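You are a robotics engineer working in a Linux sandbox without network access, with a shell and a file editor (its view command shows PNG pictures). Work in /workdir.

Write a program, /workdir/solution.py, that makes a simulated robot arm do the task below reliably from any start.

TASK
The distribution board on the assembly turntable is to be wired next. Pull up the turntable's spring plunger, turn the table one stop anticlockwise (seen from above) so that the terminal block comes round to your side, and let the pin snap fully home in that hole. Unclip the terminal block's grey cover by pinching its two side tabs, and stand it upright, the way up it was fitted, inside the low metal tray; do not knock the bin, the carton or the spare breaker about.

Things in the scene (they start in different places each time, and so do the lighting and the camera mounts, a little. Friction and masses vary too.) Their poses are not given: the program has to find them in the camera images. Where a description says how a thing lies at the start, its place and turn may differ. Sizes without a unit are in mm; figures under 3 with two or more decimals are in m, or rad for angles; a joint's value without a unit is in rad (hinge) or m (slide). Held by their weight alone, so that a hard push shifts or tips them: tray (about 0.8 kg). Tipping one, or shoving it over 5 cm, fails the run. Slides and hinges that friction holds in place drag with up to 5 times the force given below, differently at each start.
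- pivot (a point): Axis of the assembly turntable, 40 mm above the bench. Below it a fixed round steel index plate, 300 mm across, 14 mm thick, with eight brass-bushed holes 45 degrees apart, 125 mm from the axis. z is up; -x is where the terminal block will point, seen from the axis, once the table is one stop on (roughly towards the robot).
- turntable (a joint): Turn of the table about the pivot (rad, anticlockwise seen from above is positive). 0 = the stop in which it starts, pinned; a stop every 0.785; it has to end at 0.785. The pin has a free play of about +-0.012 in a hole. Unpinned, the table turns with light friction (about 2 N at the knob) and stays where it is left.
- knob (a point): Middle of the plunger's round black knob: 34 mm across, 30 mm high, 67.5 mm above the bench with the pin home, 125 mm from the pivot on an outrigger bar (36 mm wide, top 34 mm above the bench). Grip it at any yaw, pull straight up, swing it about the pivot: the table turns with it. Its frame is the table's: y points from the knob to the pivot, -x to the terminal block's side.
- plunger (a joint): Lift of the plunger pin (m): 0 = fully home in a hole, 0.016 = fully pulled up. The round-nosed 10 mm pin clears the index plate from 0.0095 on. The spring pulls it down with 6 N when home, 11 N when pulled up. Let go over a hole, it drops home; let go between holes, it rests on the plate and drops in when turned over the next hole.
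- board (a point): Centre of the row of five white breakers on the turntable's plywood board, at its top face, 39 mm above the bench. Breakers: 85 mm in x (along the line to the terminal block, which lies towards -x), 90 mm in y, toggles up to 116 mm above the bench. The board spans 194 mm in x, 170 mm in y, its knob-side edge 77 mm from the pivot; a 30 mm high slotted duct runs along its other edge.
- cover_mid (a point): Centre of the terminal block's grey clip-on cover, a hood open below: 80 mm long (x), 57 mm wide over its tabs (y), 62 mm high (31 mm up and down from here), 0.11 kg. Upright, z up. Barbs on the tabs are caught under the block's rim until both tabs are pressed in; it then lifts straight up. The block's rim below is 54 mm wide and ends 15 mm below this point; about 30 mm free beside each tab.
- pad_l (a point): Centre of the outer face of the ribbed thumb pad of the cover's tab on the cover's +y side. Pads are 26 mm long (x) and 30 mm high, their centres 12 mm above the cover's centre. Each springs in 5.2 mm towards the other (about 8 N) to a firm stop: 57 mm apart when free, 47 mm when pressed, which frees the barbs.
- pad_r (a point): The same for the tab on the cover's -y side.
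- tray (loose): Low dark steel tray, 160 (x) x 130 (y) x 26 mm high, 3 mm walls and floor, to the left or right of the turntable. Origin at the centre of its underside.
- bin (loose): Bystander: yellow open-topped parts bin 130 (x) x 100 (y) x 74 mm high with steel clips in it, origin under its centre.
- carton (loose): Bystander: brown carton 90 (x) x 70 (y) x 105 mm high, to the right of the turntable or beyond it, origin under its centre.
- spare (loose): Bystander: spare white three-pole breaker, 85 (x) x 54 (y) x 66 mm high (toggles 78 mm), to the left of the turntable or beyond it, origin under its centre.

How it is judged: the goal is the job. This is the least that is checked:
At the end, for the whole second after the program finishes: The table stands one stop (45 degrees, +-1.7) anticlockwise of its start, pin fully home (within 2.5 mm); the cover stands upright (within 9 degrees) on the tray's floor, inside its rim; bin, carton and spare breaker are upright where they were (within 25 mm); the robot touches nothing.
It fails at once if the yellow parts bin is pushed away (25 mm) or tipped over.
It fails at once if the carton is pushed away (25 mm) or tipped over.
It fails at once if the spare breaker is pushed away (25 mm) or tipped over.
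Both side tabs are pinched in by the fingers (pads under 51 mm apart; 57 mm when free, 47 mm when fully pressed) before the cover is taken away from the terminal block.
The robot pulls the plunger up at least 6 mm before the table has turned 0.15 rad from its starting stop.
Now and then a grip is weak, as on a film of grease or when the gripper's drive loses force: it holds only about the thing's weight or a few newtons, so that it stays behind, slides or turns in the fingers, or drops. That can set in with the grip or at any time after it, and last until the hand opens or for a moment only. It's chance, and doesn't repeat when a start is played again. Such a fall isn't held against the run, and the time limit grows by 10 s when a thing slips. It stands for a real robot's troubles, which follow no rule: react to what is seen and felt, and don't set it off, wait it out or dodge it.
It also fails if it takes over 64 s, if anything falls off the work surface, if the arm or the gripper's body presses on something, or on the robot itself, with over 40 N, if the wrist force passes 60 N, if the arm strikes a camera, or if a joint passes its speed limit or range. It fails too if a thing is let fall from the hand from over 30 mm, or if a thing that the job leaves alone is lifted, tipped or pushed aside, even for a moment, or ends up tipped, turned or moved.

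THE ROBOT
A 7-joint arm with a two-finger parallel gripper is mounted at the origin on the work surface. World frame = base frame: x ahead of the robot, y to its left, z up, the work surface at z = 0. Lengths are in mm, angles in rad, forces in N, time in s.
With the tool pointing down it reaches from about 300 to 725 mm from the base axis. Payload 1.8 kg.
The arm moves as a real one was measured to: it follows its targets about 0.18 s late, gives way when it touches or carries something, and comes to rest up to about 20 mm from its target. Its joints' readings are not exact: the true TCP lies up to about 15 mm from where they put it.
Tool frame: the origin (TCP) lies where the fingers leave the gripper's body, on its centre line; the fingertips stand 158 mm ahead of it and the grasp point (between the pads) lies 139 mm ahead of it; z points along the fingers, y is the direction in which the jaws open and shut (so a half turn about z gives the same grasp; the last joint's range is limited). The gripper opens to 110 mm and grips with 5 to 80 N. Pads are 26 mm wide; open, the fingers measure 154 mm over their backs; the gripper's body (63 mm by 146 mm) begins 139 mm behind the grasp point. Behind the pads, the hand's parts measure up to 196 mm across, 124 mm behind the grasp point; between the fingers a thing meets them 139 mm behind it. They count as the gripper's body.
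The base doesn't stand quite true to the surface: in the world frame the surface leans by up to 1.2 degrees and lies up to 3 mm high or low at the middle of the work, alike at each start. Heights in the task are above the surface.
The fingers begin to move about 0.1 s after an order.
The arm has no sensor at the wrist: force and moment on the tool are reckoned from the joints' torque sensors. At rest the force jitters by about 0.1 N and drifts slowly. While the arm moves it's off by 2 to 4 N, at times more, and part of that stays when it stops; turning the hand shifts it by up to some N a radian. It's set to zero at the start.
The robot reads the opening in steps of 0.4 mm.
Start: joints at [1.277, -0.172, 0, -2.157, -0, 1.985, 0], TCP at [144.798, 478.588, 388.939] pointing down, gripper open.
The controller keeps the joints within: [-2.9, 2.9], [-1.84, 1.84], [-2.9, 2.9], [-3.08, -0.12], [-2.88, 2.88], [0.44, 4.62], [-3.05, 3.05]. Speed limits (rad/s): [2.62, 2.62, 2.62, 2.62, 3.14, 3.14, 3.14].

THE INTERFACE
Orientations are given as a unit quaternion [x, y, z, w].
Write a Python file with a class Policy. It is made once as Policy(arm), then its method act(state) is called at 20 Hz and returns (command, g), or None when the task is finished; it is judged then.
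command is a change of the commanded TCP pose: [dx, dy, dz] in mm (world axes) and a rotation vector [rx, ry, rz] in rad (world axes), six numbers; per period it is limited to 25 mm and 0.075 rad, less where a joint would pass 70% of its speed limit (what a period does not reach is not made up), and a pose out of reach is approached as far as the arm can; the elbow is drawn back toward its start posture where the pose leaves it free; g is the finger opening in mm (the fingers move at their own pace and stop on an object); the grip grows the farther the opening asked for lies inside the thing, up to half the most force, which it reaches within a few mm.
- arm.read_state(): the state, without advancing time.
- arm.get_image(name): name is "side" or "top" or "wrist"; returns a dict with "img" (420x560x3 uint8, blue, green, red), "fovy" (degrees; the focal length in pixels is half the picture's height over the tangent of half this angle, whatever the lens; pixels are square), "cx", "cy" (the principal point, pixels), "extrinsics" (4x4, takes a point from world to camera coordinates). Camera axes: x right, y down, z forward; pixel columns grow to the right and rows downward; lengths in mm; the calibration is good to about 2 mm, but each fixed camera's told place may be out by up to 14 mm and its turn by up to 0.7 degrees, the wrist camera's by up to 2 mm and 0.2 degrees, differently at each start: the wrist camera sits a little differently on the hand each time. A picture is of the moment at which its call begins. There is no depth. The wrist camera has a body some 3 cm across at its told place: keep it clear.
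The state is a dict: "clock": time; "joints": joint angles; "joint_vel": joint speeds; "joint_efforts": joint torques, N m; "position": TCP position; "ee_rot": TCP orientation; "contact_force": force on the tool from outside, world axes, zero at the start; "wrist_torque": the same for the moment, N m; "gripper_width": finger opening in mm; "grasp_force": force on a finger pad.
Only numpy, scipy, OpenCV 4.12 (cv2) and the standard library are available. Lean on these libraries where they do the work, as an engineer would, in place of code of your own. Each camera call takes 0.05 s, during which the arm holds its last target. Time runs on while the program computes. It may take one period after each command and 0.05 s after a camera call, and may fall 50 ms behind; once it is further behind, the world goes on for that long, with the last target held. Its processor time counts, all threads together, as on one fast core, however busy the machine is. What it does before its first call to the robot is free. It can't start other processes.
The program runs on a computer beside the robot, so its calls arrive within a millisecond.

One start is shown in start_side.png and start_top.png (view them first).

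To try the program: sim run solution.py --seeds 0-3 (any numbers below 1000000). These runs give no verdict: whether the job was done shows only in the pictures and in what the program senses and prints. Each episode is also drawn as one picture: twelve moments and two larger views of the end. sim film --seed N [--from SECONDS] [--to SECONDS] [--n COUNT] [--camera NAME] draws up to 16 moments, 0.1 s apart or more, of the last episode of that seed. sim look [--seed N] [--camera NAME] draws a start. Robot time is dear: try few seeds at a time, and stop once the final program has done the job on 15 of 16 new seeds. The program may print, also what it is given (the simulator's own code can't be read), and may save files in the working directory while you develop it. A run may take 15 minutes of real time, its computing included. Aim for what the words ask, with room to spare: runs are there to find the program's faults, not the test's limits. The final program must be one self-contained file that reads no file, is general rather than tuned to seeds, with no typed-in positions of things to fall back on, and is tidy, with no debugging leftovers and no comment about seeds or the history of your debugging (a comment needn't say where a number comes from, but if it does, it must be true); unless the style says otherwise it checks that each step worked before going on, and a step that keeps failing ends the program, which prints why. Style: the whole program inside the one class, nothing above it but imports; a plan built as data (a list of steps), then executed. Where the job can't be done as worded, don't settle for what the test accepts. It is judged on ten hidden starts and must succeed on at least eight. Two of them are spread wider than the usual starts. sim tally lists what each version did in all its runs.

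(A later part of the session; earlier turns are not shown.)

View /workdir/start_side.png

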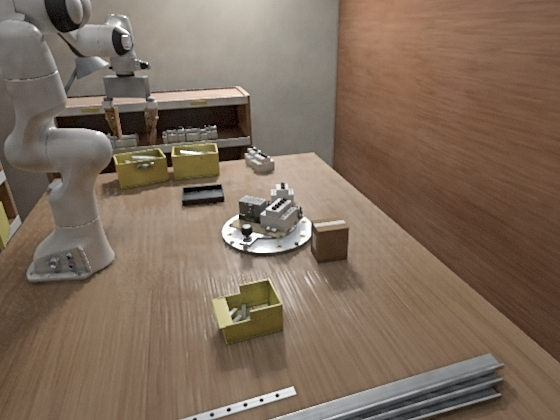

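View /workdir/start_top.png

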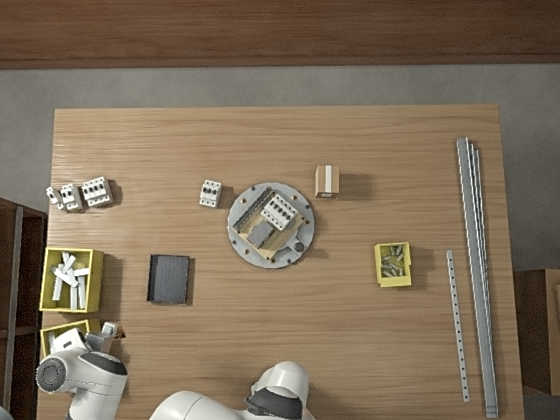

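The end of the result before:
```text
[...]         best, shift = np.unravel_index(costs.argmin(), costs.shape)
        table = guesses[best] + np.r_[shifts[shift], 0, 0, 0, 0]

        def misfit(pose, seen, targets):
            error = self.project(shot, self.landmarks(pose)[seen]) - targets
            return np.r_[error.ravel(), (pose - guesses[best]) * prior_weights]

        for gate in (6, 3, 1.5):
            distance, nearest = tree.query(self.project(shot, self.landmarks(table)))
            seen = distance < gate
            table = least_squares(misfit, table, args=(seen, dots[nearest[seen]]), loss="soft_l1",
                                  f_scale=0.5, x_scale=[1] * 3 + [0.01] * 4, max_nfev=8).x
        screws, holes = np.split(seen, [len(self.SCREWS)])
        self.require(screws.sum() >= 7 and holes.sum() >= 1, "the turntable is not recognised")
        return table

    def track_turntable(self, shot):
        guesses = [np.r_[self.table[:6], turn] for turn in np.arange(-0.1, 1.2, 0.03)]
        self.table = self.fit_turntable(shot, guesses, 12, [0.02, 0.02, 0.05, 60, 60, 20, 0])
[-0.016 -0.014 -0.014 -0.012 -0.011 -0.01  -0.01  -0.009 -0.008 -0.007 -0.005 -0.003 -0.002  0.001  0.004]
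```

```bash
cd /workdir; (cat solution.py dbg_tail.py; cat <<'E'

_Q=Policy
class Policy(_Q):
    def swing_table(s):
        s.STOP=np.pi/4+(0.075 if s.table[0]>600 else -0.075)
        try: yield from super().swing_table()
        finally: del s.STOP
    def seat_pin(s):
        print('seat start',s.state['clock'],s.knob_state()); yield from super().seat_pin(); print('seat end',s.state['clock'])
    def confirm_stop(s):
        yield from super().confirm_stop(); print('turn',s.table[6])
E
) > inj.py; sim run inj.py --seeds 20,14 | grep -v printed
```

```text
seed 20: ran (29.83 s, 0.28 s of it while the program computed)
  peaks (forces smoothed over 0.04 s; joint_speed as a share of its limit): {'wrist_N': 19.44, 'joint_speed': 0.45}
    seat start 10.9083 (np.float64(0.850723596105901), np.float64(16.025693818693526))
    seat end 15.2583
    turn 0.7756535850293607
    Done in 28.4 s.
    key b43e97
seed 14: ran (27.26 s, 0.26 s of it while the program computed)
  peaks (forces smoothed over 0.04 s; joint_speed as a share of its limit): {'wrist_N': 20.35, 'joint_speed': 0.46}
    seat start 11.0083 (np.float64(0.7007773597164279), np.float64(17.284183258045474))
    seat end 13.0083
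    turn 0.7859387095822137
    Done in 25.9 s.
    key 1cc96b
seed 14 drawn, picture: /workdir/pics/film_71_14.png
seed 20 drawn, picture: /workdir/pics/film_71_20.png
2 run
```

```bash
cd /workdir; sim run solution.py --seeds 1001-1008 | grep -v printed
```

```text
seed 1001: ran (27.16 s, 0.26 s of it while the program computed)
  peaks (forces smoothed over 0.04 s; joint_speed as a share of its limit): {'wrist_N': 19.26, 'joint_speed': 0.46}
    Done in 25.8 s.
seed 1002: ran (26.97 s, 0.28 s of it while the program computed)
  peaks (forces smoothed over 0.04 s; joint_speed as a share of its limit): {'wrist_N': 22.16, 'joint_speed': 0.46}
    Done in 25.6 s.
seed 1003: ran (27.16 s, 0.21 s of it while the program computed)
  peaks (forces smoothed over 0.04 s; joint_speed as a share of its limit): {'wrist_N': 19.28, 'joint_speed': 0.44}
    Done in 25.8 s.
seed 1004: ran (26.66 s, 0.26 s of it while the program computed)
  peaks (forces smoothed over 0.04 s; joint_speed as a share of its limit): {'wrist_N': 19.7, 'joint_speed': 0.46}
    Done in 25.3 s.
seed 1005: ran (27.37 s, 0.17 s of it while the program computed)
  peaks (forces smoothed over 0.04 s; joint_speed as a share of its limit): {'wrist_N': 19.58, 'joint_speed': 0.45}
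    Done in 26.0 s.
seed 1006: ran (27.22 s, 0.22 s of it while the program computed)
  peaks (forces smoothed over 0.04 s; joint_speed as a share of its limit): {'wrist_N': 20.08, 'joint_speed': 0.47}
    Done in 25.9 s.
seed 1007: ran (26.29 s, 0.19 s of it while the program computed)
  peaks (forces smoothed over 0.04 s; joint_speed as a share of its limit): {'wrist_N': 21.49, 'joint_speed': 0.48}
    Done in 24.9 s.
seed 1008: ran (26.19 s, 0.24 s of it while the program computed)
  peaks (forces smoothed over 0.04 s; joint_speed as a share of its limit): {'wrist_N': 20.51, 'joint_speed': 0.49}
    Done in 24.8 s.
seed 1001 drawn, picture: /workdir/pics/film_79_1001.png
seed 1002 drawn, picture: /workdir/pics/film_79_1002.png
seed 1003 drawn, picture: /workdir/pics/film_79_1003.png
seed 1004 drawn, picture: /workdir/pics/film_79_1004.png
seed 1005 drawn, picture: /workdir/pics/film_79_1005.png
seed 1006 drawn, picture: /workdir/pics/film_79_1006.png
seed 1007 drawn, picture: /workdir/pics/film_79_1007.png
seed 1008 drawn, picture: /workdir/pics/film_79_1008.png
8 run
```

```bash
cd /workdir; cat > sheet.py <<'E'
import cv2,numpy as np,sys,glob
o=[]
for s in range(int(sys.argv[1]),int(sys.argv[2])+1):
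    f=cv2.imread(sorted(glob.glob(f'pics/film_*_{s}.png'))[-1])
    a=np.vstack([f[:225,:300],f[450:675,900:]])
    o.append(cv2.putText(np.hstack([a,f[675:,130:470],f[675:,700:1100]]),str(s),(310,30),0,.9,(0,0,255),2))
cv2.imwrite('a.png',np.vstack([np.hstack(o[i:i+2]) for i in range(0,len(o),2)]))
E
python3 sheet.py 1001 1008
```

View /workdir/a.png

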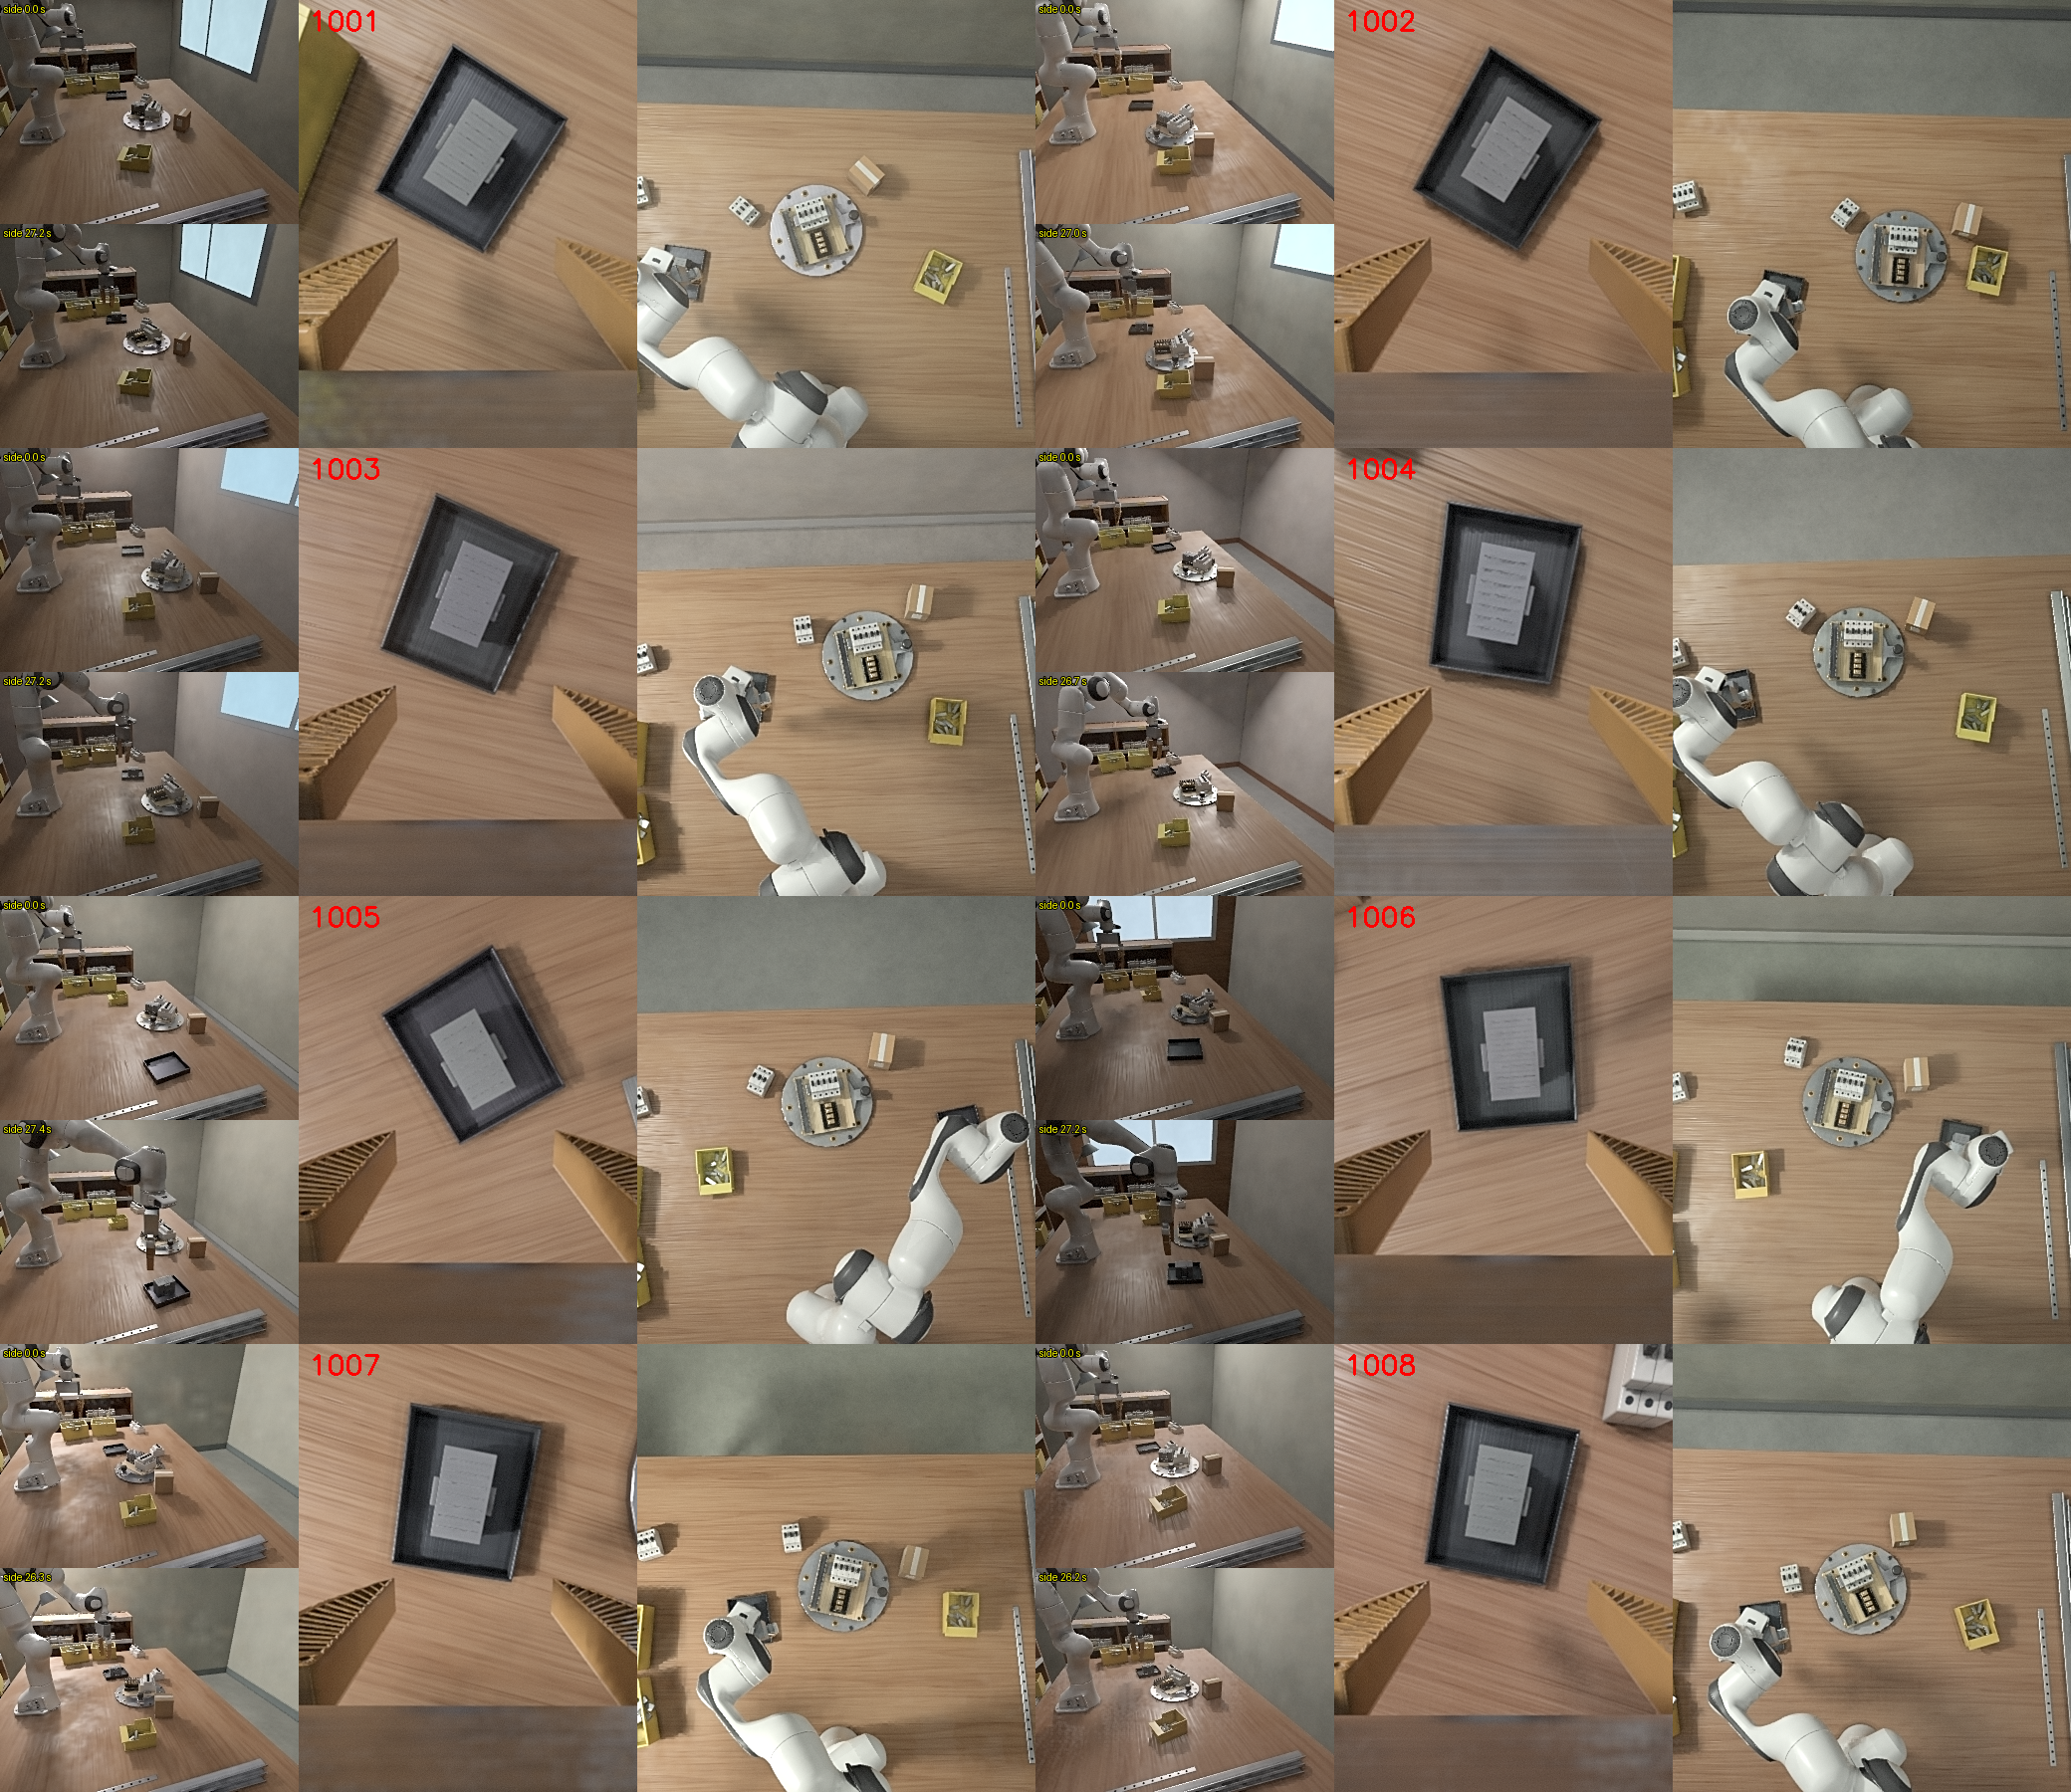

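```bash
cd /workdir; sim run solution.py --seeds 1009-1016 | grep -v -e printed -e drawn; python3 sheet.py 1009 1016
```

View /workdir/a.png

```text
seed 1009: ran (26.22 s, 0.23 s of it while the program computed)
  peaks (forces smoothed over 0.04 s; joint_speed as a share of its limit): {'wrist_N': 19.47, 'joint_speed': 0.47}
    Done in 24.9 s.
seed 1010: ran (27.35 s, 0.25 s of it while the program computed)
  peaks (forces smoothed over 0.04 s; joint_speed as a share of its limit): {'wrist_N': 19.91, 'joint_speed': 0.51}
    Done in 25.9 s.
seed 1011: ran (26.27 s, 0.17 s of it while the program computed)
  peaks (forces smoothed over 0.04 s; joint_speed as a share of its limit): {'wrist_N': 20.03, 'joint_speed': 0.47}
    Done in 24.9 s.
seed 1012: ran (26.53 s, 0.23 s of it while the program computed)
  peaks (forces smoothed over 0.04 s; joint_speed as a share of its limit): {'wrist_N': 21.37, 'joint_speed': 0.45}
    Done in 25.2 s.
seed 1013: ran (26.3 s, 0.25 s of it while the program computed)
  peaks (forces smoothed over 0.04 s; joint_speed as a share of its limit): {'wrist_N': 17.84, 'joint_speed': 0.47}
    Done in 24.9 s.
seed 1014: ran (26.3 s, 0.25 s of it while the program computed)
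  peaks (forces smoothed over 0.04 s; joint_speed as a share of its limit): {'wrist_N': 19.67, 'joint_speed': 0.53}
    Done in 24.9 s.
seed 1015: ran (25.87 s, 0.22 s of it while the program computed)
  peaks (forces smoothed over 0.04 s; joint_speed as a share of its limit): {'wrist_N': 21.11, 'joint_speed': 0.47}
    Done in 24.5 s.
seed 1016: ran (27.22 s, 0.22 s of it while the program computed)
  peaks (forces smoothed over 0.04 s; joint_speed as a share of its limit): {'wrist_N': 20.47, 'joint_speed': 0.46}
    Done in 25.9 s.
8 run
```

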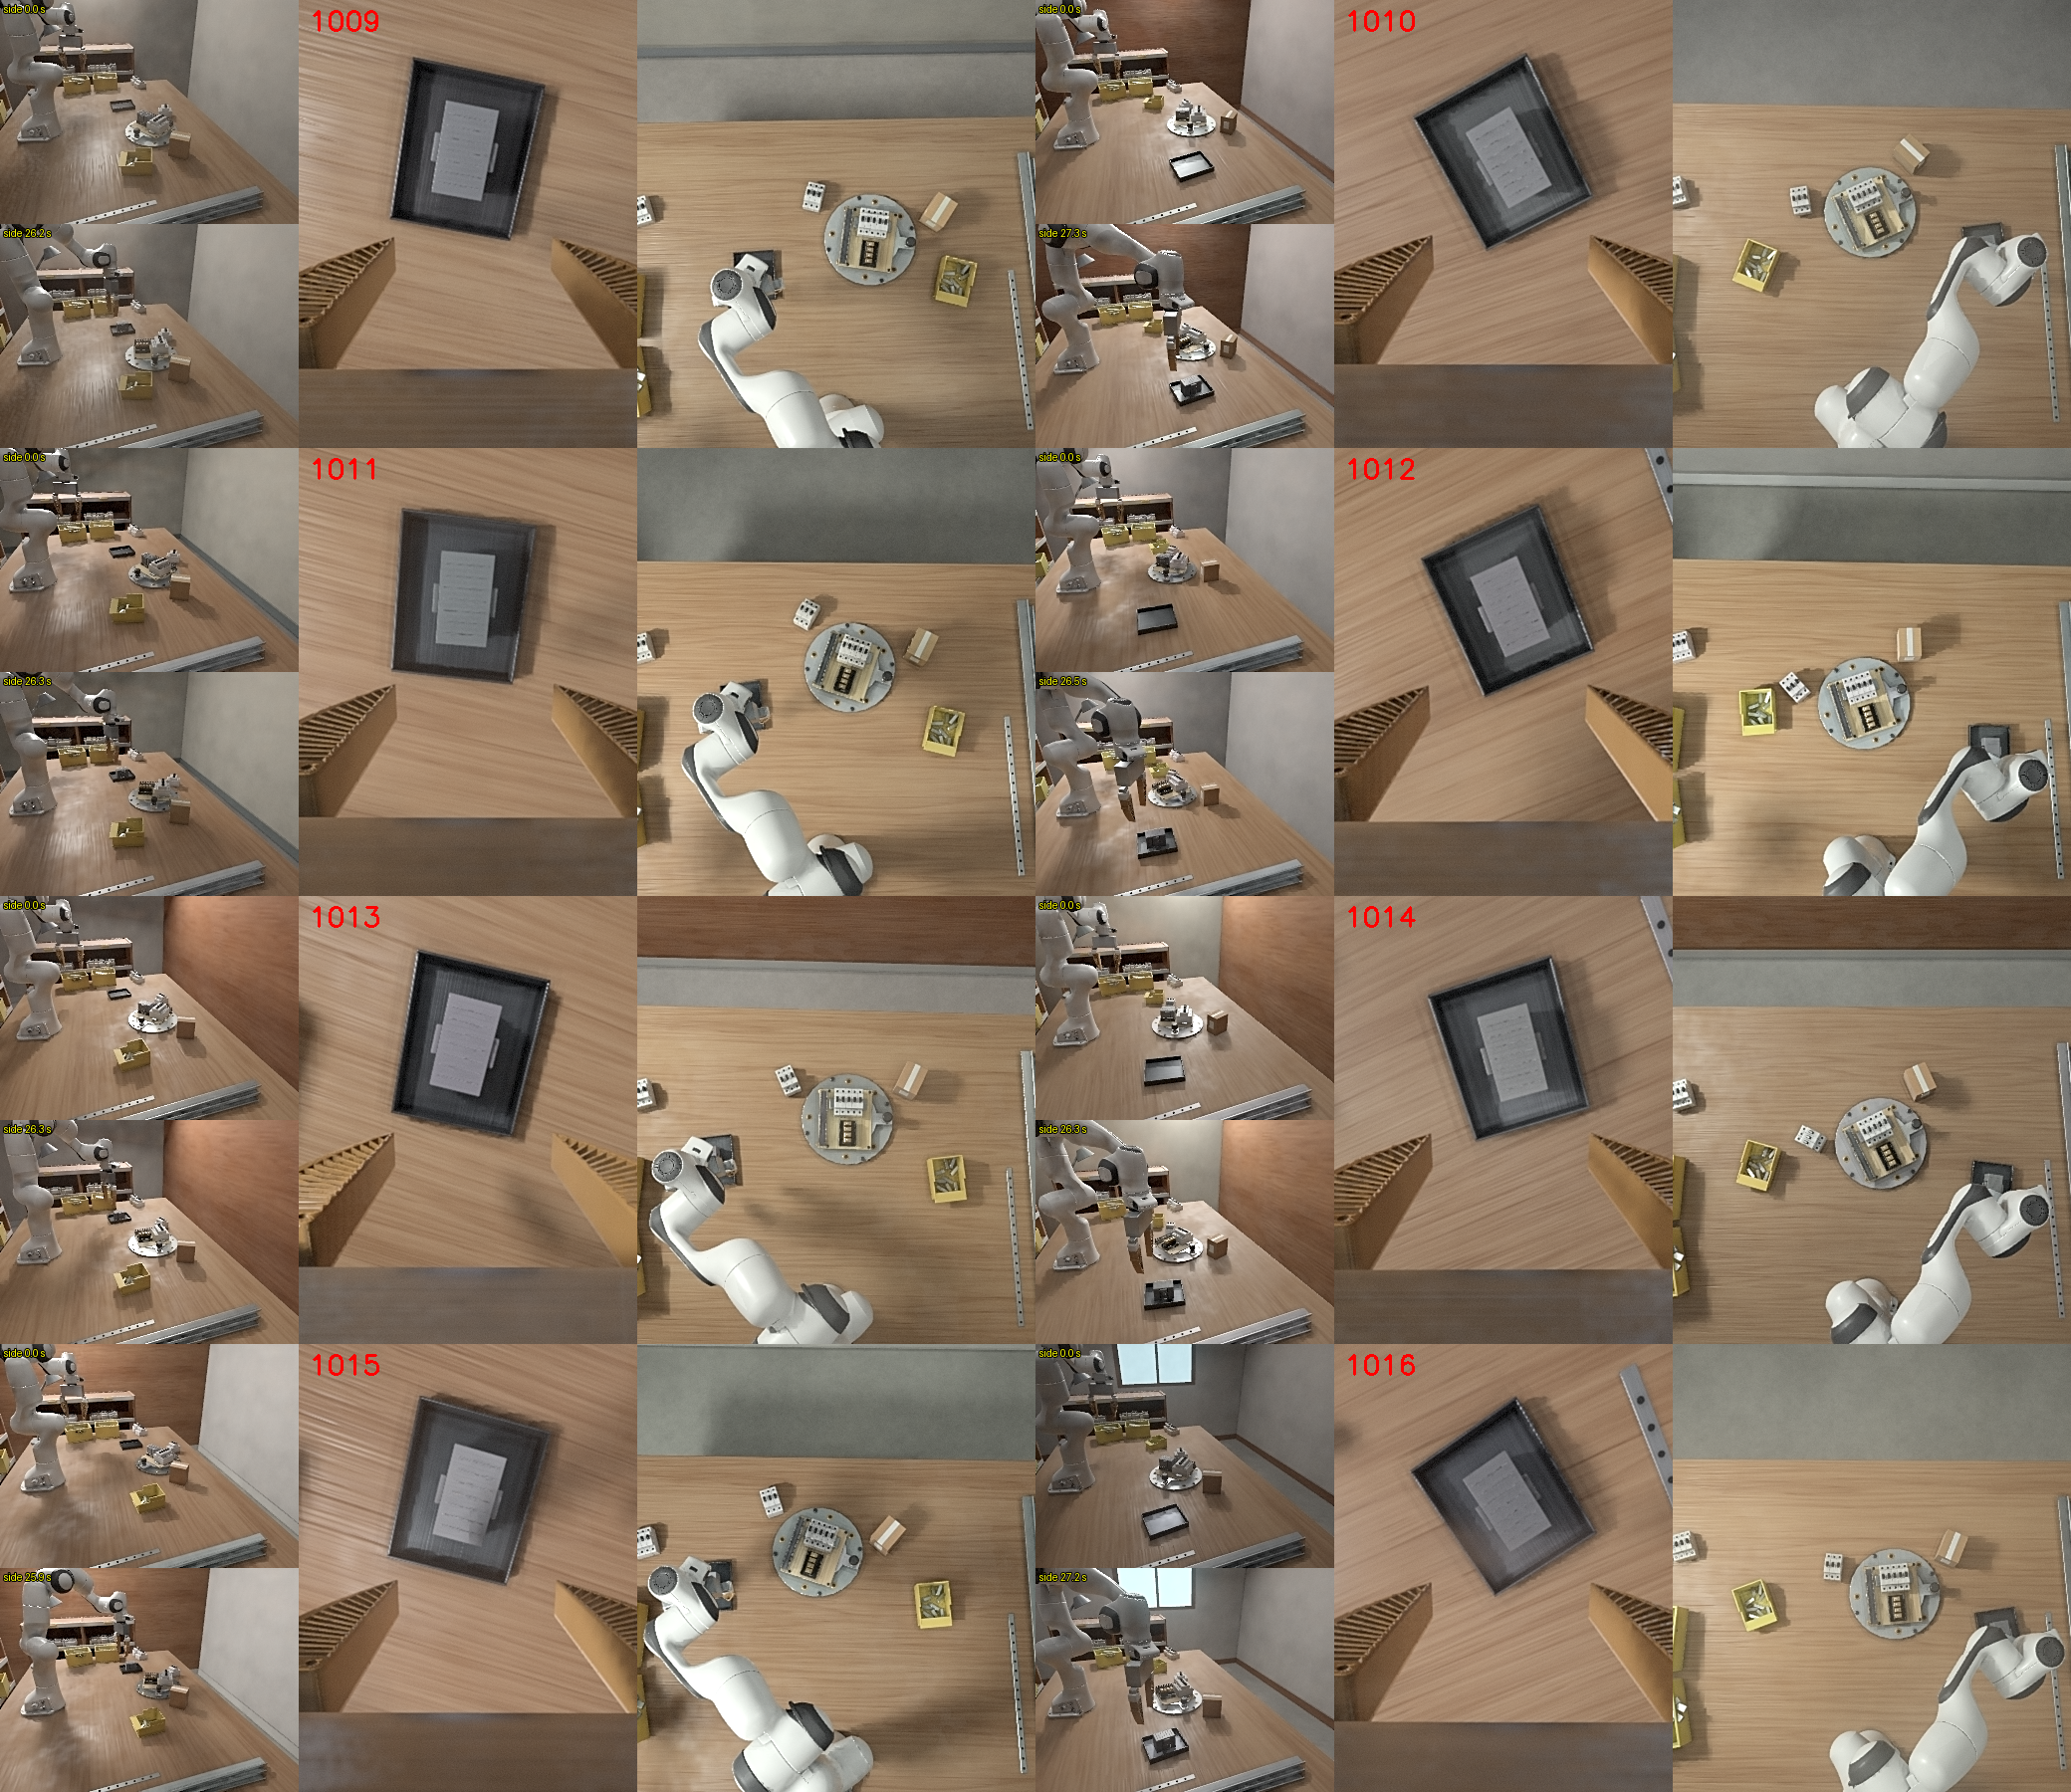

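```bash
cd /workdir; sim tally solution.py; grep -n -i -E "seed|note\(|pickle|open\(|debug" solution.py; wc -l solution.py
```

```text
versions 1-2: 26 runs
version 3, probe2.py: 4 runs, on seeds 0-1,3,5; peak wrist force 3 N, highest fall 0 mm, largest shift of a thing to be left alone 0 mm
version 4, dbg.py: 1 runs, on seeds 3; peak wrist force 18 N, highest fall 0 mm, largest shift of a thing to be left alone 0 mm
version 5, dbg.py: 4 runs, on seeds 0-3; peak wrist force 27 N, highest fall 0 mm, largest shift of a thing to be left alone 0 mm
version 6, dbg.py: 8 runs, on seeds 1,4-10; peak wrist force 23 N, highest fall 0 mm, largest shift of a thing to be left alone 0 mm
version 7, inj.py: 6 runs, on seeds 4-9; peak wrist force 8 N, highest fall 74 mm, largest shift of a thing to be left alone 2 mm
version 8, inj.py: 6 runs, on seeds 4-9; peak wrist force 20 N, highest fall 72 mm, largest shift of a thing to be left alone 0 mm
version 9, inj.py: 4 runs, on seeds 5,7,9-10; peak wrist force 21 N, highest fall 74 mm, largest shift of a thing to be left alone 0 mm
version 10, inj.py: 3 runs, on seeds 0-2; peak wrist force 26 N, highest fall 0 mm, largest shift of a thing to be left alone 0 mm
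version 11, inj.py: 3 runs, on seeds 5,7,9; peak wrist force 21 N, highest fall 94 mm, largest shift of a thing to be left alone 0 mm
version 12, dbg.py: 4 runs, on seeds 16-19; peak wrist force 22 N, highest fall 0 mm, largest shift of a thing to be left alone 0 mm
version 13, inj.py: 2 runs, on seeds 14,20; peak wrist force 20 N, highest fall 0 mm, largest shift of a thing to be left alone 0 mm
version 14, solution.py as it stands: 16 runs, on seeds 1001-1016; peak wrist force 22 N, highest fall 0 mm, largest shift of a thing to be left alone 0 mm
698 solution.py
```

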